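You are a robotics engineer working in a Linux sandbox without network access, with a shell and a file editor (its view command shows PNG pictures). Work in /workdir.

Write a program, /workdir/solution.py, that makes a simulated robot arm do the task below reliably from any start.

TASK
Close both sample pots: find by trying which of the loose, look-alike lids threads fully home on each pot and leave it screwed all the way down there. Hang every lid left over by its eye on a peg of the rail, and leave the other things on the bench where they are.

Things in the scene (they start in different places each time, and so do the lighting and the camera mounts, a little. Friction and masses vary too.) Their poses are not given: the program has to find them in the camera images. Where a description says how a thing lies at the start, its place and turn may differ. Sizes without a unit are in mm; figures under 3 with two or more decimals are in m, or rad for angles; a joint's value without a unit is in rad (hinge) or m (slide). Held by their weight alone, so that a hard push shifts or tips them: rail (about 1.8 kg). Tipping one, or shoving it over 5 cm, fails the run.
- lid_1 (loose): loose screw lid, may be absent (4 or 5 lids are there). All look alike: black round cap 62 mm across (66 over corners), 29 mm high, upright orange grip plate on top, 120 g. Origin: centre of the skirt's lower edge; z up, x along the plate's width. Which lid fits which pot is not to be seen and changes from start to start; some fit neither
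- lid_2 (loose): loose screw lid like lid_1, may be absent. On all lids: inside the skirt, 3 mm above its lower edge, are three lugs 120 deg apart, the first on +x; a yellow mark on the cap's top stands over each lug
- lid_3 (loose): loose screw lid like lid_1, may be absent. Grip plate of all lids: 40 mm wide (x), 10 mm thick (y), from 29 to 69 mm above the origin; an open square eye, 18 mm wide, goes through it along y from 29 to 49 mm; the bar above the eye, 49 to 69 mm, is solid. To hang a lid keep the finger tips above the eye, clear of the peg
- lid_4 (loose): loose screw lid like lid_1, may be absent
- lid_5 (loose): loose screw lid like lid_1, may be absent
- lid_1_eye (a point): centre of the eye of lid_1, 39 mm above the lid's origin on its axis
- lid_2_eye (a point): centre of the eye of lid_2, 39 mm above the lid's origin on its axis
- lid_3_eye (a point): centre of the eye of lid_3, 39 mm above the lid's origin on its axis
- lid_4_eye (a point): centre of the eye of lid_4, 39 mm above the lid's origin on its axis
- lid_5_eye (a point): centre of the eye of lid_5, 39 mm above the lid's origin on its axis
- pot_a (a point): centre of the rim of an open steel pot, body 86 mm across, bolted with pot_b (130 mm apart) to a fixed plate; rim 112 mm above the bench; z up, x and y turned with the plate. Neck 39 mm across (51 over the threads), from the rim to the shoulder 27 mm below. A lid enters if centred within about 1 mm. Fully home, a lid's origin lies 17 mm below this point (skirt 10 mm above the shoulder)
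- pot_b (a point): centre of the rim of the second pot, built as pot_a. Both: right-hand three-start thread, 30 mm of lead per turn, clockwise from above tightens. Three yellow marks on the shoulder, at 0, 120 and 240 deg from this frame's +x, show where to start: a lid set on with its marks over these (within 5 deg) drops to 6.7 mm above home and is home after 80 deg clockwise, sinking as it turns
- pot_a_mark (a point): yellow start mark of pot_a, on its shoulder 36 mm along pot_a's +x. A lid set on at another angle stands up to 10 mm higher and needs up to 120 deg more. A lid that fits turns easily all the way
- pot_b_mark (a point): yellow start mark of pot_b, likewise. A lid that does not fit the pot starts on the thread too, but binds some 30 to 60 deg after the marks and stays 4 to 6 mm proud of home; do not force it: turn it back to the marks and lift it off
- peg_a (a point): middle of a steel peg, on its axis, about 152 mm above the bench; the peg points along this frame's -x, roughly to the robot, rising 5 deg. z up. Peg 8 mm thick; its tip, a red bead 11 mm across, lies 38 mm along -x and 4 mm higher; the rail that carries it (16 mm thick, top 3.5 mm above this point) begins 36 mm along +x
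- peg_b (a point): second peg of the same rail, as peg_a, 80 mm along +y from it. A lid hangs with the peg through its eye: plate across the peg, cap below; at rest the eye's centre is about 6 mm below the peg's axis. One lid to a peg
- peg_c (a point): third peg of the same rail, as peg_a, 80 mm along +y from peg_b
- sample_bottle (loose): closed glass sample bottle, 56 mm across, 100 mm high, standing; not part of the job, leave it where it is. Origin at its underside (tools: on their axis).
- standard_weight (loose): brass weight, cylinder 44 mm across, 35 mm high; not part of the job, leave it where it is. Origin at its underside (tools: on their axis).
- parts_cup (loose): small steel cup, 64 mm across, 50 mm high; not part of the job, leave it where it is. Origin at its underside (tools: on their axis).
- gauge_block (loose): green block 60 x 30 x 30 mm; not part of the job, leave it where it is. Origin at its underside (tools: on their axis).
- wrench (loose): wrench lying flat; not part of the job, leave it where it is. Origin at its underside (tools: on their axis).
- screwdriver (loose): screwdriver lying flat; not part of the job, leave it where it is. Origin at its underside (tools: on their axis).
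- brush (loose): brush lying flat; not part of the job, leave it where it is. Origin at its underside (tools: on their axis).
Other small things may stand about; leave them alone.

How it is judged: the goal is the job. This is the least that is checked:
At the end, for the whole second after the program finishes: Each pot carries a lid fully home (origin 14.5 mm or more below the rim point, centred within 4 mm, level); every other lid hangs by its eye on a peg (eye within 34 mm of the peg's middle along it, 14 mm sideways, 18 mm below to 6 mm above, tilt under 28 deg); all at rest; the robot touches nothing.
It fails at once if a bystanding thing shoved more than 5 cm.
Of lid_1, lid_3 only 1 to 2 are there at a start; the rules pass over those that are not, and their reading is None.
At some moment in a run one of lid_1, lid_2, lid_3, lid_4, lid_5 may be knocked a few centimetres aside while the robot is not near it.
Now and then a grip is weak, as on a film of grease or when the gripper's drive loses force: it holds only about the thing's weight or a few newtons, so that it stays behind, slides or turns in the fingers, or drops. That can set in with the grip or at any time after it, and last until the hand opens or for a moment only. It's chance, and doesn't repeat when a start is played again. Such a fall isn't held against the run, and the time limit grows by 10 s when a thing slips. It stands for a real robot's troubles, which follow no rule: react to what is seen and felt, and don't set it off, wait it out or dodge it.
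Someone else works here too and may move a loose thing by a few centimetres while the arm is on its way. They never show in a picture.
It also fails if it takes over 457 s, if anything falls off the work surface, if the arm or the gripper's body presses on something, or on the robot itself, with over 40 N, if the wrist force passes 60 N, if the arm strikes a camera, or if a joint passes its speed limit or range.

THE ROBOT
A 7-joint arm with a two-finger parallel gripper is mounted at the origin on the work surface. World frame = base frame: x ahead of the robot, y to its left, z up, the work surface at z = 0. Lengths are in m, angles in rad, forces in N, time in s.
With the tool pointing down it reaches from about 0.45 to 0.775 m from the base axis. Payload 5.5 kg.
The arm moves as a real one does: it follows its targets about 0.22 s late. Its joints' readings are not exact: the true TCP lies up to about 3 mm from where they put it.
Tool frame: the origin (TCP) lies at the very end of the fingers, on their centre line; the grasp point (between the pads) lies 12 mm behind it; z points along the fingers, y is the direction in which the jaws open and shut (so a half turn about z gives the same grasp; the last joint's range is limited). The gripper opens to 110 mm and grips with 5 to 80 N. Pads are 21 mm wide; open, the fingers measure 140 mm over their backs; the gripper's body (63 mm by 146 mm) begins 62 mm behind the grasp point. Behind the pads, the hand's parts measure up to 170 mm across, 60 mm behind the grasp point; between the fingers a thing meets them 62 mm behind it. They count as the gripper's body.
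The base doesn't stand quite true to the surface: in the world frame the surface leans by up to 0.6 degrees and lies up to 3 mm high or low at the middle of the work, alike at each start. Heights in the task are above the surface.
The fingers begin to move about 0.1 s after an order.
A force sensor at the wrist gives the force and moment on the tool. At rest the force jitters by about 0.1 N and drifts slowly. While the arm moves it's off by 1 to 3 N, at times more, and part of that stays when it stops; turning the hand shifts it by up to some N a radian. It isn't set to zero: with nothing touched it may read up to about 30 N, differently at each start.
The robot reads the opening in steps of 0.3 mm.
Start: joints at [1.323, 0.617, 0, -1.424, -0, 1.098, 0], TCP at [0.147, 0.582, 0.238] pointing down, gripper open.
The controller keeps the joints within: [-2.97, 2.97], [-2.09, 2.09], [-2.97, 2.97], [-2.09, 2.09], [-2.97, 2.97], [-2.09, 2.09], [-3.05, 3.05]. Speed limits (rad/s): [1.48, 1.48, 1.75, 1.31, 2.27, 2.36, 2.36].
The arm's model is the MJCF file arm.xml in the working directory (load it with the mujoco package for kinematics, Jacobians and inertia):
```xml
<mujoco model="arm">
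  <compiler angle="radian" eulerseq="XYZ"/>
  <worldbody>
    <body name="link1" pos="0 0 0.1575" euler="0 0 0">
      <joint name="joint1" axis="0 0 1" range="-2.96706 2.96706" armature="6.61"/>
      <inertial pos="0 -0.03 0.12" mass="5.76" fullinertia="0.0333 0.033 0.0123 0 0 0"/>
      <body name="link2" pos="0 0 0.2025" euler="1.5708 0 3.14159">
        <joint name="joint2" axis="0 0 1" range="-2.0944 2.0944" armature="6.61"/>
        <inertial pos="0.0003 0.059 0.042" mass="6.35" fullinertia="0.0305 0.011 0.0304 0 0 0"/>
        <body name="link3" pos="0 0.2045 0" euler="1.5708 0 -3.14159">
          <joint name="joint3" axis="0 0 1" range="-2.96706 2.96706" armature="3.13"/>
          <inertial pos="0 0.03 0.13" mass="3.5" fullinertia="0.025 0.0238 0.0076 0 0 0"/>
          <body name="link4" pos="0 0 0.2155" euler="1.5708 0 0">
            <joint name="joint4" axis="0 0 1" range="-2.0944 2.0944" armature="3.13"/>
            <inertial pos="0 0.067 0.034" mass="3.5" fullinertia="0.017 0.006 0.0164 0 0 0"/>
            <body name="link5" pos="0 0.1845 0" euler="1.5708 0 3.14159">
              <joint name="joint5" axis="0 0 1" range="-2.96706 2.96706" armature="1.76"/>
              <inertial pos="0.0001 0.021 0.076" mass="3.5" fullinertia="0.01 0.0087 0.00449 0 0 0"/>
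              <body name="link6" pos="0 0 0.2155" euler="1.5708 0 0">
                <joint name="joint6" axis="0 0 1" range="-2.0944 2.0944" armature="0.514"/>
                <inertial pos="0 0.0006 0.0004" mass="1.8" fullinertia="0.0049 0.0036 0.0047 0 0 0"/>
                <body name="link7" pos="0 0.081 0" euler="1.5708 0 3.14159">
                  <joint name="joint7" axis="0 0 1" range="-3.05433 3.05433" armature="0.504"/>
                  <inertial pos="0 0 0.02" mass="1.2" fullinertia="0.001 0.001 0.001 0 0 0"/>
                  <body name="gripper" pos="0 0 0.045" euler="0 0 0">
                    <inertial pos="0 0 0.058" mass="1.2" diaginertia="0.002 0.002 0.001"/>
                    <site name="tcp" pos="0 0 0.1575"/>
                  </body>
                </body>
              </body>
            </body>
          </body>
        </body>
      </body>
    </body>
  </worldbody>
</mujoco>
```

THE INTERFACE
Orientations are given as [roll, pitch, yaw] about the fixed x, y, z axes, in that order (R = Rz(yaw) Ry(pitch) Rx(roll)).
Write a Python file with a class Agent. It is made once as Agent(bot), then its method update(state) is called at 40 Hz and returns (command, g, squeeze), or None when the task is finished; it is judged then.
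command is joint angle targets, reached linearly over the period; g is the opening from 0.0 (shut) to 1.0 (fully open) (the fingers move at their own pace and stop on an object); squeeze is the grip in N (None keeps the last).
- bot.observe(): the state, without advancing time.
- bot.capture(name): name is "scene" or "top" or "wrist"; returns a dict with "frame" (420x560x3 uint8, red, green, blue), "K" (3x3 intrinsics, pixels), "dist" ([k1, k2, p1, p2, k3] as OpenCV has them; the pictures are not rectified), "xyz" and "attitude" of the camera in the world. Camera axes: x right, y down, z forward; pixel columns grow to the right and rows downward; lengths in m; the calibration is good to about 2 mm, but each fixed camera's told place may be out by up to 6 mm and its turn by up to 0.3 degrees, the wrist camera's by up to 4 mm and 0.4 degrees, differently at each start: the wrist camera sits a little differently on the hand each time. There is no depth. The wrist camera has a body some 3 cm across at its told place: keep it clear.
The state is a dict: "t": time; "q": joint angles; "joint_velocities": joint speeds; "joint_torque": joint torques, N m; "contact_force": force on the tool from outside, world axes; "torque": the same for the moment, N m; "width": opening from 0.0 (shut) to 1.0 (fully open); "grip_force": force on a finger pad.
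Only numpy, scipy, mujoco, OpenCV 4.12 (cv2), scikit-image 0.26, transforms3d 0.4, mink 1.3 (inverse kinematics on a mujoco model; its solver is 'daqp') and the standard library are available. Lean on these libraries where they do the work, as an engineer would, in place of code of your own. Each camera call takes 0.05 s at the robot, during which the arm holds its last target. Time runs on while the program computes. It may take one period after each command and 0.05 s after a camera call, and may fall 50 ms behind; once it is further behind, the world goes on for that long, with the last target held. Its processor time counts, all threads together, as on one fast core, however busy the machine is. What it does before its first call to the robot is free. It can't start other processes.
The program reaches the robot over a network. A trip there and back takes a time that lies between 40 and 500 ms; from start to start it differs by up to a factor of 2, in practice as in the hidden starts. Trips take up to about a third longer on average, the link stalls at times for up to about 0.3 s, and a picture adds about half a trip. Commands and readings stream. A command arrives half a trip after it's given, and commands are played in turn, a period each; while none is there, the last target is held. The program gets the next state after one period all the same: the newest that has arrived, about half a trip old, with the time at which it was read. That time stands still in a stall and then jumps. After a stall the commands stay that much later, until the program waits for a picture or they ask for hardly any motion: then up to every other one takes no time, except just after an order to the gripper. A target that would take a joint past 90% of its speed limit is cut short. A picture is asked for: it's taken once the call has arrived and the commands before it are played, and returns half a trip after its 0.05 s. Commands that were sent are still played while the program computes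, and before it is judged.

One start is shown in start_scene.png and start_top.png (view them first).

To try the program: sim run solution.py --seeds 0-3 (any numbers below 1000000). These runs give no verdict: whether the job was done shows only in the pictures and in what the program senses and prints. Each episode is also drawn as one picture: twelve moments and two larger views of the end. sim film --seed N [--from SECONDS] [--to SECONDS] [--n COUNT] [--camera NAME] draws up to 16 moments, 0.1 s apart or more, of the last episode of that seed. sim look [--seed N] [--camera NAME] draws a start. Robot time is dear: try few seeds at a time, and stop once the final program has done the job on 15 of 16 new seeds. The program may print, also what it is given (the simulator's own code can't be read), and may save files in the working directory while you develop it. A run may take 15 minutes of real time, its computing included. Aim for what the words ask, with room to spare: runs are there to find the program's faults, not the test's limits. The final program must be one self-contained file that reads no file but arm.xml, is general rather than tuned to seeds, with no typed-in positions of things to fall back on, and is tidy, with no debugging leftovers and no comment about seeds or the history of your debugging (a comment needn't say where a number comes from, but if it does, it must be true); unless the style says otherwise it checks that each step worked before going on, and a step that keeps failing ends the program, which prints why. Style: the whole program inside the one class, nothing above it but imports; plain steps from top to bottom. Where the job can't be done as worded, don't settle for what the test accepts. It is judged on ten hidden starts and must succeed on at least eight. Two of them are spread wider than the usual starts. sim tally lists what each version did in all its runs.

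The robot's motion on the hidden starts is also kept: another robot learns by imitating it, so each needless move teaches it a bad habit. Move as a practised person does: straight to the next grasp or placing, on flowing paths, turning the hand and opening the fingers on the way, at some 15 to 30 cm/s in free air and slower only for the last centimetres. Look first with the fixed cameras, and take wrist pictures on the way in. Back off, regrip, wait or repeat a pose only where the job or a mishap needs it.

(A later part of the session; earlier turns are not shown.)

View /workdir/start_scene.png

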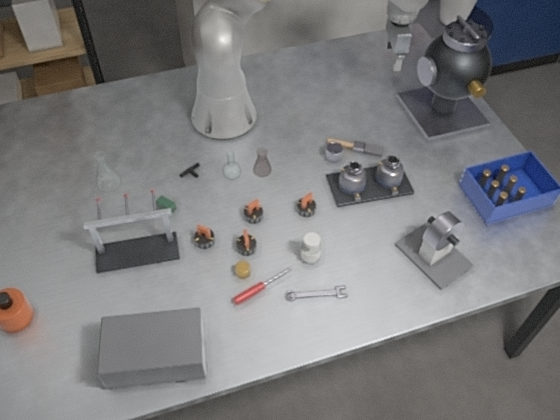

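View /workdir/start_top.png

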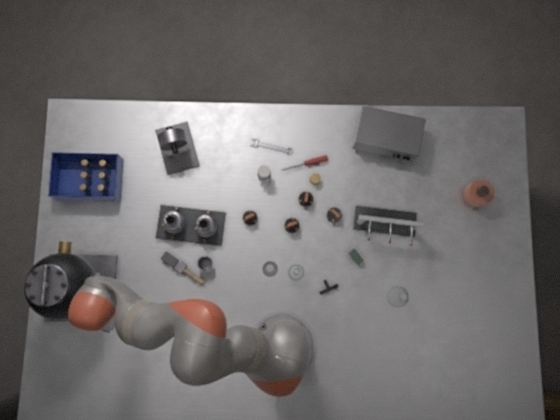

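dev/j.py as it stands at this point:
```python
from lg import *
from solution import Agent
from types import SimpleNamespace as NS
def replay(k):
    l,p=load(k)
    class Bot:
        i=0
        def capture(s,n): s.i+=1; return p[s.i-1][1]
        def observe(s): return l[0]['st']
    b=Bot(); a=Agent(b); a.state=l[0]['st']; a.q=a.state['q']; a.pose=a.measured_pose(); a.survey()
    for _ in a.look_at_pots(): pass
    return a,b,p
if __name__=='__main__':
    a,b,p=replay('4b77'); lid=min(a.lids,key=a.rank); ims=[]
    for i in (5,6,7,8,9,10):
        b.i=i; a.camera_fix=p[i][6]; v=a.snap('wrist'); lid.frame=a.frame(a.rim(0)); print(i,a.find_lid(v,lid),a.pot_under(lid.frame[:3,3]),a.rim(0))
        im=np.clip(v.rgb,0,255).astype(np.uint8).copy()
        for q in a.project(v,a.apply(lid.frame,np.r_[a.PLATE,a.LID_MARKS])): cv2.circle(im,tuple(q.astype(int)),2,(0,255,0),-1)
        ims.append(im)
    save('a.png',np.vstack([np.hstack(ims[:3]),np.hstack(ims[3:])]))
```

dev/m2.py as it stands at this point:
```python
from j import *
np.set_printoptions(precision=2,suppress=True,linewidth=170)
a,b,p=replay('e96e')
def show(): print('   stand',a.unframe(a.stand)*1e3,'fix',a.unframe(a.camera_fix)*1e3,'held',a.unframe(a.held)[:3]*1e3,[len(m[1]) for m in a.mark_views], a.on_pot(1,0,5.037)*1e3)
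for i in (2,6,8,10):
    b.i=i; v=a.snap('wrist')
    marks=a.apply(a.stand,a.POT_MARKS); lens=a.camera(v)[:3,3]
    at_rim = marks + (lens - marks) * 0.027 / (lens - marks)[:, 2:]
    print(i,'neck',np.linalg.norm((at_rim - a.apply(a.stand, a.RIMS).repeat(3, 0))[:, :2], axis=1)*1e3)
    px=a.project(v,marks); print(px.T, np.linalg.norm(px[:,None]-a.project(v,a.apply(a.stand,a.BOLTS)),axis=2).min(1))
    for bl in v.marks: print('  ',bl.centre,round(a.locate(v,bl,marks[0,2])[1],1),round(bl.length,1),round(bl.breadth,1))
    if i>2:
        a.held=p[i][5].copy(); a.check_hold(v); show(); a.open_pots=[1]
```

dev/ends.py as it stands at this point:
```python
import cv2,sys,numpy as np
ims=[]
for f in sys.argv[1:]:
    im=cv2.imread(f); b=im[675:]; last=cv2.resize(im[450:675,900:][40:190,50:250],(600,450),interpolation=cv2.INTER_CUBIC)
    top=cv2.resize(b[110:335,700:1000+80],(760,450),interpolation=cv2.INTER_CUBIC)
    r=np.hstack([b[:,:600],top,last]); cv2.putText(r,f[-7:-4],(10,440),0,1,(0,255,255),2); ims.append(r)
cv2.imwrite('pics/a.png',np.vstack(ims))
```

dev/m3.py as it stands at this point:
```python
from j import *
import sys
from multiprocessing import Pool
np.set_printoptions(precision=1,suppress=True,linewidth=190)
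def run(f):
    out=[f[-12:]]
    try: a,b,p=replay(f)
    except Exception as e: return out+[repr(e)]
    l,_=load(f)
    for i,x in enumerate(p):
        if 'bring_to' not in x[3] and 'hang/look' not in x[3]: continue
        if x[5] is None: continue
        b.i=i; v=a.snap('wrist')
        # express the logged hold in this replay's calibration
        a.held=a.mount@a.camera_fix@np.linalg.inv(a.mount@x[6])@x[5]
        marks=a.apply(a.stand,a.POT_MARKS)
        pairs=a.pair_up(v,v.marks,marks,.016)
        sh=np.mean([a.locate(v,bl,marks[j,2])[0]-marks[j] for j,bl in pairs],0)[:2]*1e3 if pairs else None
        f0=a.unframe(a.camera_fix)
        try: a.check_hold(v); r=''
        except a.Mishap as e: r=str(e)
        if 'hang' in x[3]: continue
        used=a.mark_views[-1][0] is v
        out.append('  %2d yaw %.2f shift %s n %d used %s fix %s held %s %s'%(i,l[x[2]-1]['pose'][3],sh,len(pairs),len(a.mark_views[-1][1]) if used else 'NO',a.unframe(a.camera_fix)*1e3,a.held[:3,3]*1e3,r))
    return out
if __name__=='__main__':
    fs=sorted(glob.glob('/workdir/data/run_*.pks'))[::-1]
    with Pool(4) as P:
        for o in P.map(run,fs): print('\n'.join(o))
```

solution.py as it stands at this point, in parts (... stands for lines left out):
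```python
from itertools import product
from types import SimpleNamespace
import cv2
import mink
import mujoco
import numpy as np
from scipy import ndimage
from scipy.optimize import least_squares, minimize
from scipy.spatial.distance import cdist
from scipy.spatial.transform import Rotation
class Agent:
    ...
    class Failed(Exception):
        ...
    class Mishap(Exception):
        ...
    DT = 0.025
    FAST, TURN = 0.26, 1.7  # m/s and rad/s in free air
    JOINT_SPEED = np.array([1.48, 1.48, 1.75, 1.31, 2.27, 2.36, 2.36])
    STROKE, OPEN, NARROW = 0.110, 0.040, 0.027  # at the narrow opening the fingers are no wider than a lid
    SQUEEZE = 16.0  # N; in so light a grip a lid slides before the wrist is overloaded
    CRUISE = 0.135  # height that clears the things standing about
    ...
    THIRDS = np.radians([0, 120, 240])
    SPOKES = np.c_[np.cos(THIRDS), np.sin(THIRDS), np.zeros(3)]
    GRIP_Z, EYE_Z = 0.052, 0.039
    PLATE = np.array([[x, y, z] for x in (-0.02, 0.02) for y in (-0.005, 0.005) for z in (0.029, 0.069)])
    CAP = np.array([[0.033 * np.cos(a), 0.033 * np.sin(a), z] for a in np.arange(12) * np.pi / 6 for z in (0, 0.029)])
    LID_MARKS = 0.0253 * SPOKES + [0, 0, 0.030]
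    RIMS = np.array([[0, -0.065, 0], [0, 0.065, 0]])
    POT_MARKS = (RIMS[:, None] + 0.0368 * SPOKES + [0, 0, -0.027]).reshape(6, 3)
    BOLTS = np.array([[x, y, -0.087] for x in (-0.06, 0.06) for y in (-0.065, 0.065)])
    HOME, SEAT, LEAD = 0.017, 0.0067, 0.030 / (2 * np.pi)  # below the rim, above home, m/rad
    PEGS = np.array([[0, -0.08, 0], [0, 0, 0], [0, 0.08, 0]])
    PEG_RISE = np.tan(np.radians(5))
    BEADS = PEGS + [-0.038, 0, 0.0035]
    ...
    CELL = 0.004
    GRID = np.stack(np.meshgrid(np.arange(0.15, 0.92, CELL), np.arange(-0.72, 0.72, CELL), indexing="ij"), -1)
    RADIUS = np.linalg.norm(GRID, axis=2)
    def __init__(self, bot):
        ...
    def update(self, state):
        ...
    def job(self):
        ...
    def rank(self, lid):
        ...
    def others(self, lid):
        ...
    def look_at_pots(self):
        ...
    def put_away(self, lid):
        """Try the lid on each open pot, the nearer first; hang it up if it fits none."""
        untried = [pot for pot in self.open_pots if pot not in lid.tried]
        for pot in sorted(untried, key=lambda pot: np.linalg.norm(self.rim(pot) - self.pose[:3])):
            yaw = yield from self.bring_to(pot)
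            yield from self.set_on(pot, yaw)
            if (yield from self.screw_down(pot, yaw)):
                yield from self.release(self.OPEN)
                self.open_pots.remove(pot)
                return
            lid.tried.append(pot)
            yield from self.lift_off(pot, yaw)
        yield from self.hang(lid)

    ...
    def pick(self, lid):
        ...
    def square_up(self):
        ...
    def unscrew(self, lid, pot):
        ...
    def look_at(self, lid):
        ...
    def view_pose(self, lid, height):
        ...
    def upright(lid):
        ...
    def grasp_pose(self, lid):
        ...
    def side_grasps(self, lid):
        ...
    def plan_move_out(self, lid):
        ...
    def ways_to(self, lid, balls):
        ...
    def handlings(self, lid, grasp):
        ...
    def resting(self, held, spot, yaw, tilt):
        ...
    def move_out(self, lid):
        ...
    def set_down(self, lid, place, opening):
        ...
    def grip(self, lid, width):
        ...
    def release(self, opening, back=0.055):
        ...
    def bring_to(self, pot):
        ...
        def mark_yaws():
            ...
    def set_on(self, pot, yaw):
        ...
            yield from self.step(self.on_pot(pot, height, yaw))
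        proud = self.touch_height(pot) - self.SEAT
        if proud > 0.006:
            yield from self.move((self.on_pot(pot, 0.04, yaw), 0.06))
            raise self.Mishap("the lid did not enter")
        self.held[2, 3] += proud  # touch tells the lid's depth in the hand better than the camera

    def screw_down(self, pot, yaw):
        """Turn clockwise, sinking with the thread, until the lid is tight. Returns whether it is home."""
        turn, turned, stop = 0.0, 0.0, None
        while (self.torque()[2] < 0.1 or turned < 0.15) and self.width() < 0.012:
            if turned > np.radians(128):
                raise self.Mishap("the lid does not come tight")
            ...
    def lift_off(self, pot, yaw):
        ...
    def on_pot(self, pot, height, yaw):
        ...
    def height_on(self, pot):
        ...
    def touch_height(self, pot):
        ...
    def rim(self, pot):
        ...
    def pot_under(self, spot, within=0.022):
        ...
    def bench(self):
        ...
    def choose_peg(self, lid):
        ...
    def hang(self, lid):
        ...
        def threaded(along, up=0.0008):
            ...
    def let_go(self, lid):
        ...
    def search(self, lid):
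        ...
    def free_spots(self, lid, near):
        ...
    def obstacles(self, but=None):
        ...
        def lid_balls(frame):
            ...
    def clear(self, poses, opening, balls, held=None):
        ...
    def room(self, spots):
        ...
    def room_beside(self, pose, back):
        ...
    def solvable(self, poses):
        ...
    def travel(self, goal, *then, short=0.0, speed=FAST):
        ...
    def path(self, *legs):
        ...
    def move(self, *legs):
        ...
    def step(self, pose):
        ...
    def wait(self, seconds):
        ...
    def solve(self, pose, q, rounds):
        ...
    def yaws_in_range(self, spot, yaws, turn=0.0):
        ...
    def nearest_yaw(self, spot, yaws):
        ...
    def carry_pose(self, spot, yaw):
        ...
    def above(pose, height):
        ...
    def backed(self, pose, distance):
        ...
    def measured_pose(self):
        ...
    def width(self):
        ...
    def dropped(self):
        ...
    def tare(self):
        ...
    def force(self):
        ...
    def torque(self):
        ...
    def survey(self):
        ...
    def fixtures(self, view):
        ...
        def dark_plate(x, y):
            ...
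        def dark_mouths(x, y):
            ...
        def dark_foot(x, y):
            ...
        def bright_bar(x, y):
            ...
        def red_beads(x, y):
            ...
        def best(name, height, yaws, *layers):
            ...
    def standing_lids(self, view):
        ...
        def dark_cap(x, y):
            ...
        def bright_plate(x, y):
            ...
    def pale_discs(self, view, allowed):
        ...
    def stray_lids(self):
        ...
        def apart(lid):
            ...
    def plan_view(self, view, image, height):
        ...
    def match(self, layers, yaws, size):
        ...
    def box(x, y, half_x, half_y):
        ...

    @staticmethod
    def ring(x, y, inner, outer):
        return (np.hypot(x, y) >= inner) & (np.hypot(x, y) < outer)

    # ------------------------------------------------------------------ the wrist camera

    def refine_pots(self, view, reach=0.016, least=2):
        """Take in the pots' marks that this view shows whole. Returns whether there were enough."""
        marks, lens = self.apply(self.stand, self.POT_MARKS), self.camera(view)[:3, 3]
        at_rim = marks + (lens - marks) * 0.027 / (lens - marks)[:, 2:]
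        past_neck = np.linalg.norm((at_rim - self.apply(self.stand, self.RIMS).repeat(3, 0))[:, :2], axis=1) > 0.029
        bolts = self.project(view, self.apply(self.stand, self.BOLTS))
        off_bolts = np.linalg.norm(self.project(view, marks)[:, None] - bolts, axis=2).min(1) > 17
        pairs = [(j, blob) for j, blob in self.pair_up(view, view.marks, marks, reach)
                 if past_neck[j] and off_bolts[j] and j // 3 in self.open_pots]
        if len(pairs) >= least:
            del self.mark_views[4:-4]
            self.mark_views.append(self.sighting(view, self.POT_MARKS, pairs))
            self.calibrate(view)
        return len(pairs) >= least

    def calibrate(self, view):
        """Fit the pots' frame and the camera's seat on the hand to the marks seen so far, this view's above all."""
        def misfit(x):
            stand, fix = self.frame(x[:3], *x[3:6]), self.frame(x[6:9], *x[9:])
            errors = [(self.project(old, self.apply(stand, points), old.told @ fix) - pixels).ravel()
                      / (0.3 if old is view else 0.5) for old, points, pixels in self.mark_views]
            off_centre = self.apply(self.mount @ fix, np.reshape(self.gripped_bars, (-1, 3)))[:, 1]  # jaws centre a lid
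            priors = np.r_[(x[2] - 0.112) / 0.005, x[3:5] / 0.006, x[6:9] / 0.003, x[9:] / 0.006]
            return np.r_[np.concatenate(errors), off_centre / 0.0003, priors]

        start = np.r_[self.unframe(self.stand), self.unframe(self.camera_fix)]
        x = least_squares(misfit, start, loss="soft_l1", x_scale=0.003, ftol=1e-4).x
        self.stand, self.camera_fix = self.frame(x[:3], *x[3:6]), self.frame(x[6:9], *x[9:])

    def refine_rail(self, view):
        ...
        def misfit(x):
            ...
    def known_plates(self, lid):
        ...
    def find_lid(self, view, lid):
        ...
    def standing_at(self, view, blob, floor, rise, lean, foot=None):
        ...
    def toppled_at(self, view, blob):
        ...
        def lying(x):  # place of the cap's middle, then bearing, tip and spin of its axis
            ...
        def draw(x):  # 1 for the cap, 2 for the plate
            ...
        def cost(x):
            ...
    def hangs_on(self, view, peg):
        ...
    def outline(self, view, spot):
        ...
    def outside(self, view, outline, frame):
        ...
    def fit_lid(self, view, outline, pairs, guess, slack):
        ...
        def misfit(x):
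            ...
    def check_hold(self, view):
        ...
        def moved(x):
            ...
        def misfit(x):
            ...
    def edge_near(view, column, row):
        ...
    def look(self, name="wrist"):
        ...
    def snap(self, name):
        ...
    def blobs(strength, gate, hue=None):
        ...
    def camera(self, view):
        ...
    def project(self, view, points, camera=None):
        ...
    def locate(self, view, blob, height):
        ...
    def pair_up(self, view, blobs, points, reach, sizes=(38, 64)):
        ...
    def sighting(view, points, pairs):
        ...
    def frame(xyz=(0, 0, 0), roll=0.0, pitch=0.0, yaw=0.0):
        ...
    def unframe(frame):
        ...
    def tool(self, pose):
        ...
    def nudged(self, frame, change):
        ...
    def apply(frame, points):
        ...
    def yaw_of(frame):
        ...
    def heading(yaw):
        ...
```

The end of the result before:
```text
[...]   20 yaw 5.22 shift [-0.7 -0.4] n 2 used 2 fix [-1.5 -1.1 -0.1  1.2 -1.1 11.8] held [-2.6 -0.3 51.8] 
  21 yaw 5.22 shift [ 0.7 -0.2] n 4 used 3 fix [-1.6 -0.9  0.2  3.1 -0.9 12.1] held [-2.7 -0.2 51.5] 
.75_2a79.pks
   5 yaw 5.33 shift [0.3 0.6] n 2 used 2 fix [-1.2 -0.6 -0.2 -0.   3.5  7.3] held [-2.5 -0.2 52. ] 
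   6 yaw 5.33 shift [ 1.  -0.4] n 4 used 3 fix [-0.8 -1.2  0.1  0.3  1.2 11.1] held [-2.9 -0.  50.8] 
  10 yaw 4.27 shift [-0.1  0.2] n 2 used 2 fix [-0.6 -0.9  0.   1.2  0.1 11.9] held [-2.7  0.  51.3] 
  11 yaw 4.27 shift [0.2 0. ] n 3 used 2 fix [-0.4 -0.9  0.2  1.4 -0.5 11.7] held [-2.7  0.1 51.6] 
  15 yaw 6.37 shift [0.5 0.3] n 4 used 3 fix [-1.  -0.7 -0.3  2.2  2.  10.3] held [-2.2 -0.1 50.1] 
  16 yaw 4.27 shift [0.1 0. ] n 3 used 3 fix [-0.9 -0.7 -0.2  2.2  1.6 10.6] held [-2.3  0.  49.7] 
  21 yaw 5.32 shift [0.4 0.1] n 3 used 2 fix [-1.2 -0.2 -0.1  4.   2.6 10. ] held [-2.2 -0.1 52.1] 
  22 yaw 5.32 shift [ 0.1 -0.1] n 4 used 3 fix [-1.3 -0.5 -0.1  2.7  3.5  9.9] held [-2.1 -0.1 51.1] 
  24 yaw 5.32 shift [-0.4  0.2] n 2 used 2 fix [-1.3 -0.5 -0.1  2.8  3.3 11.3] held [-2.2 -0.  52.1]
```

```bash
cd /workdir; python - <<'E'
s=open('solution.py').read()
old=s[s.index("    def refine_pots("):s.index("        marks, lens = self.apply(self.stand, self.POT_MARKS)")]
s=s.replace(old,'''    def refine_pots(self, view, reach=0.016, least=1):
        """Take in the pots' marks that this view shows whole. Returns whether there were enough."""
''')
a=s.index("        pairs = [(j, blob) for j, blob in self.pair_up(view, view.marks, marks, reach)"); b=s.index("    def calibrate(")
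s=s[:a]+'''        pairs = self.pair_up(view, view.marks, marks, reach)
        whole = [(j, blob) for j, blob in pairs if past_neck[j] and off_bolts[j] and j // 3 in self.open_pots]
        if len(pairs) < 2 or len(whole) < least:
            return False
        del self.mark_views[4:-4]
        self.mark_views.append(self.sighting(view, self.POT_MARKS, whole))
        self.calibrate(view)
        return True

'''+s[b:]
open('solution.py','w').write(s)
E
cd dev; cat > m4.py <<'E'
from j import *
from scipy.optimize import least_squares
from multiprocessing import Pool
np.set_printoptions(precision=1,suppress=True,linewidth=190)
def mk(k0,k):
  def calibrate(self, view):
        def misfit(x):
            stand, fix = self.frame(x[:3], *x[3:6]), self.frame(x[6:9], *x[9:])
            errors=[]
            for n,(old, points, pixels) in enumerate(self.mark_views):
                e=self.project(old, self.apply(stand, points), old.told @ fix) - pixels
                errors.append((e/.3 if old is view else (e-(k if n else k0)*e.mean(0))/.5).ravel())
            off_centre = self.apply(self.mount @ fix, np.reshape(self.gripped_bars, (-1, 3)))[:, 1]
            priors = np.r_[(x[2] - 0.112) / 0.005, x[3:5] / 0.006, x[6:9] / 0.003, x[9:] / 0.006]
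            return np.r_[np.concatenate(errors), off_centre / 0.0003, priors]
        start = np.r_[self.unframe(self.stand), self.unframe(self.camera_fix)]
        x = least_squares(misfit, start, loss="soft_l1", x_scale=0.003, ftol=1e-4).x
        self.stand, self.camera_fix = self.frame(x[:3], *x[3:6]), self.frame(x[6:9], *x[9:])
  return calibrate
KS=[(0,0),(.8,0),(.6,.6),(.8,.8),(.9,.6)]
def run(f):
  res=[]
  for ks in KS:
    Agent.calibrate=mk(*ks); out=[]
    try: a,b,p=replay(f)
    except Exception as e: return None
    l,_=load(f)
    for i,x in enumerate(p):
        if 'bring_to' not in x[3] or x[5] is None: continue
        b.i=i; v=a.snap('wrist')
        a.held=a.mount@a.camera_fix@np.linalg.inv(a.mount@x[6])@x[5]
        marks=a.apply(a.stand,a.POT_MARKS); pairs=a.pair_up(v,v.marks,marks,.016)
        sh=np.linalg.norm(np.mean([a.locate(v,bl,marks[j,2])[0]-marks[j] for j,bl in pairs],0)[:2])*1e3 if pairs else np.nan
        try: a.check_hold(v)
        except a.Mishap as e: out.append([np.nan]*9); continue
        used=len(a.mark_views[-1][1]) if a.mark_views[-1][0] is v else 0
        # where the hand really was while the lid was screwed
        nxt=p[i+1][2] if i+1<len(p) else len(l)
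        so=[y for y in l[x[2]:nxt] if 'set_on' in y['w']]; sc=[y for y in l[x[2]:nxt] if 'screw_down' in y['w']]
        d=[np.nan]*3
        if so and sc:
            P=so[-1]['pose']; pot=np.argmin([np.linalg.norm((a.rim(k)-P[:3])[:2]) for k in (0,1)])
            d=(a.on_pot(pot,0,P[3])-P)[:2]*1e3
            z=fk(so[-1]['st']['q'])[0][2]-a.on_pot(pot,a.SEAT,P[3])[2]
            d=[*d,z*1e3]
        out.append([sh,used,*d,a.held[0,3]*1e3,a.camera_fix[1,3]*1e3,a.stand[2,3]*1e3,len(out)])
    res.append(out)
  return res
if __name__=='__main__':
    fs=sorted(glob.glob('/workdir/data/run_*.pks'))[::-1]
    with Pool(4) as P: R=[r for r in P.map(run,fs) if r and r[0]]
    for n,ks in enumerate(KS):
        A=np.array(sum((r[n] for r in R),[])); A=A[~np.isnan(A[:,1])]
        dd=np.hypot(A[:,2],A[:,3])
        print(ks,'n',len(A),'unused',(A[:,1]==0).sum(),'one',(A[:,1]==1).sum(),'shift',np.nanpercentile(A[A[:,8]>0,0],[50,90,100]),'dxy',np.nanpercentile(dd,[50,90,100]).round(2).tolist(),'one dxy',dd[A[:,1]==1],'z sd %.2f'%np.nanstd(A[:,4]),'heldx',np.percentile(A[:,5],[0,10,90,100]))
        print(np.array(R[0][n]))
E
OMP_NUM_THREADS=1 python m4.py
```

```text
(0, 0) n 122 unused 2 one 5 shift [ 0.5  1.3 11.1] dxy [0.28, 0.77, 2.16] one dxy [1.7 nan 0.2 0.4 2. ] z sd 1.15 heldx [-7.2 -3.9 -1.   2.8]
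[[  3.1   3.   -0.    0.    1.2   2.8   3.5 111.2   0. ]
 [ 11.1   2.    nan   nan   nan  -6.8  -0.5 111.1   1. ]
 [  1.    2.    nan   nan   nan  -7.2  -0.7 111.1   2. ]]
(0.8, 0) n 122 unused 2 one 5 shift [0.5 1.4 6. ] dxy [0.36, 0.8, 2.18] one dxy [1.6 nan 0.4 0.5 2.2] z sd 1.15 heldx [-8.  -3.4 -1.   0.6]
[[  3.1   3.   -0.3   0.5   0.9  -1.2   0.6 111.    0. ]
 [  4.9   2.    nan   nan   nan  -7.6  -1.2 111.    1. ]
 [  0.9   2.    nan   nan   nan  -8.   -1.4 110.9   2. ]]
(0.6, 0.6) n 122 unused 2 one 5 shift [0.5 1.6 7. ] dxy [0.35, 0.91, 2.03] one dxy [1.7 nan 0.3 0.5 2. ] z sd 1.19 heldx [-7.4 -3.6 -0.9  1.3]
[[  3.1   3.    0.    0.1   1.2   0.4   1.6 110.9   0. ]
 [  7.    2.    nan   nan   nan  -6.9  -0.7 110.8   1. ]
 [  1.    2.    nan   nan   nan  -7.4  -0.9 110.7   2. ]]
(0.8, 0.8) n 122 unused 2 one 5 shift [0.7 1.6 6. ] dxy [0.46, 1.03, 2.18] one dxy [1.6 nan 0.4 0.5 2.2] z sd 1.20 heldx [-7.6 -3.4 -0.8  1.5]
[[  3.1   3.   -0.3   0.5   0.9  -1.2   0.6 111.    0. ]
 [  4.9   2.    nan   nan   nan  -7.2  -0.8 110.7   1. ]
 [  0.9   2.    nan   nan   nan  -7.6  -1.  110.7   2. ]]
(0.9, 0.6) n 122 unused 2 one 5 shift [0.7 1.6 6.4] dxy [0.47, 1.14, 2.54] one dxy [1.7 nan 0.3 0.5 2.5] z sd 1.19 heldx [-8.4 -3.3 -1.   1.1]
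[[  3.1   3.   -0.6   1.    0.7  -1.7   0.3 111.1   0. ]
 [  4.5   2.    nan   nan   nan  -8.   -1.4 111.    1. ]
 [  0.9   2.    nan   nan   nan  -8.4  -1.6 111.    2. ]]
```

```bash
cd /workdir/dev; python - <<'E'
s=open('m4.py').read()
s=s.replace("KS=[(0,0),(.8,0),(.6,.6),(.8,.8),(.9,.6)]","KS=[(.8,0)]")
s=s.replace("            d=[*d,z*1e3]\n","""            d=[*d,z*1e3]
            if used==1 or np.hypot(*d[:2])>1:
                f0=so[len(so)//3]['st']['contact_force']
                print(f[-8:],i,used,np.array(d),'F set',so[-1]['st']['contact_force']-f0,'F screw',np.mean([y['st']['contact_force']-f0 for y in sc[10:40]],0),'nscrew',len(sc))
""")
open('m5.py','w').write(s)
E
OMP_NUM_THREADS=1 python m5.py
```

```text
f3d5.pks 7 1 [0.3 0.2 1.4] F set [-0.  -0.1  3.5] F screw [-0.5 -0.2  4.9] nscrew 106
f3d5.pks 20 1 [-0.   0.5  0.7] F set [-0.7 -0.   4.5] F screw [-0.6 -0.1  4.2] nscrew 98
9e32.pks 8 1 [-0.7 -1.5  1.2] F set [-1.  -0.7  4.2] F screw [-1.3 -0.8  5.7] nscrew 103
a773.pks 10 4 [ 1.7 -0.3  1. ] F set [-0.3 -0.3  4. ] F screw [-1.  -0.6 10.2] nscrew 199
a773.pks 13 3 [-1.3 -1.   1.2] F set [-0.5 -0.1  4.3] F screw [-0.5 -0.5 16.2] nscrew 105
a773.pks 18 3 [-1.5 -1.3  1.6] F set [-0.  -0.3  4. ] F screw [ 0.1 -0.4  9.1] nscrew 195
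ce33.pks 6 4 [-0.8 -0.6  2.7] F set [-0.   0.2  4.3] F screw [-0.5  0.8  4.2] nscrew 94
35a8.pks 4 3 [ 0.8 -1.8 -0.5] F set [ 0.1 -3.   4.6] F screw [-0.4 -1.6  3.6] nscrew 96
f707.pks 5 1 [-1.6 -1.5 -2. ] F set [-0.3 -0.2  4.7] F screw [-0.2 -0.8  7.6] nscrew 89
f707.pks 6 3 [ 1.2 -1.2  0.6] F set [0.  0.3 3.2] F screw [-0.9 -0.3  5.7] nscrew 182
(0.8, 0) n 122 unused 2 one 5 shift [0.5 1.4 6. ] dxy [0.36, 0.8, 2.18] one dxy [1.6 nan 0.4 0.5 2.2] z sd 1.15 heldx [-8.  -3.4 -1.   0.6]
[[  3.1   3.   -0.3   0.5   0.9  -1.2   0.6 111.    0. ]
 [  4.9   2.    nan   nan   nan  -7.6  -1.2 111.    1. ]
 [  0.9   2.    nan   nan   nan  -8.   -1.4 110.9   2. ]]
```

```bash
cd /workdir; python - <<'E'
s=open('solution.py').read()
s=s.replace('''            errors = [(self.project(old, self.apply(stand, points), old.told @ fix) - pixels).ravel()
                      / (0.3 if old is view else 0.5) for old, points, pixels in self.mark_views]
''','''            errors = [(self.project(old, self.apply(stand, points), old.told @ fix) - pixels)
                      / (0.3 if old is view else 0.5) for old, points, pixels in self.mark_views]
            errors[0] -= 0.8 * errors[0].mean(0)  # the first view, after a long fast move, may be shifted as a whole
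''').replace("return np.r_[np.concatenate(errors), off_centre / 0.0003, priors]","return np.r_[np.concatenate(errors).ravel(), off_centre / 0.0003, priors]")
open('solution.py','w').write(s)
E
awk 'length>120' solution.py; (cd dev; python m2.py | grep stand); cp solution.py dev/v_final3.py; sim run solution.py --seeds 112,114-116 | tee dev/o.txt; python dev/ends.py $(grep -o '/workdir/pics/film[^ ]*' dev/o.txt)
```

View /workdir/pics/a.png

```text
   stand [ 538.21  249.76  110.97   -5.24   -1.99 -183.49] fix [-0.66  0.56 -0.22 -3.62 -9.28  7.32] held [-1.19  0.21 51.88] [4, 3] [ 550.56  312.89  145.52 5037.      5.67]
seed 112: ran (110.08 s, 0.97 s of it while the program computed)
  peaks (forces smoothed over 0.04 s; joint_speed as a share of its limit): {'wrist_N': 29.52, 'joint_speed': 0.76}; upsets: ['lid_1 knocked at 70.5 s']
  printed:
    Done: both pots are closed and the other lids hang on the rail.
seed 114: ran (103.21 s, 1.03 s of it while the program computed)
  peaks (forces smoothed over 0.04 s; joint_speed as a share of its limit): {'wrist_N': 23.21, 'joint_speed': 0.78}; upsets: ['lid_2 knocked at 9.6 s']
  printed:
    44 s: the lid slipped out of the fingers
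    48 s: the lid slipped out of the fingers
    Done: both pots are closed and the other lids hang on the rail.
seed 115: ran (141.39 s, 1.18 s of it while the program computed)
  peaks (forces smoothed over 0.04 s; joint_speed as a share of its limit): {'wrist_N': 35.55, 'joint_speed': 0.82}; upsets: ['lid_1 knocked at 36.5 s']
  printed:
    Done: both pots are closed and the other lids hang on the rail.
seed 116: ran (132.06 s, 1.02 s of it while the program computed)
  peaks (forces smoothed over 0.04 s; joint_speed as a share of its limit): {'wrist_N': 18.14, 'joint_speed': 0.7}; upsets: ['lid_3 knocked at 73.2 s']
  printed:
    Done: both pots are closed and the other lids hang on the rail.
seed 112 drawn, picture: /workdir/pics/film_89_112.png
seed 114 drawn, picture: /workdir/pics/film_89_114.png
seed 115 drawn, picture: /workdir/pics/film_89_115.png
seed 116 drawn, picture: /workdir/pics/film_89_116.png
4 run
Traceback (most recent call last):
  File "/workdir/dev/m2.py", line 13, in <module>
    a.held=p[i][5].copy(); a.check_hold(v); show(); a.open_pots=[1]
                           ~~~~~~~~~~~~^^^
  File "/workdir/solution.py", line 1059, in check_hold
    raise self.Mishap("the lid has shifted in the fingers")
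solution.Agent.Mishap: the lid has shifted in the fingers
```

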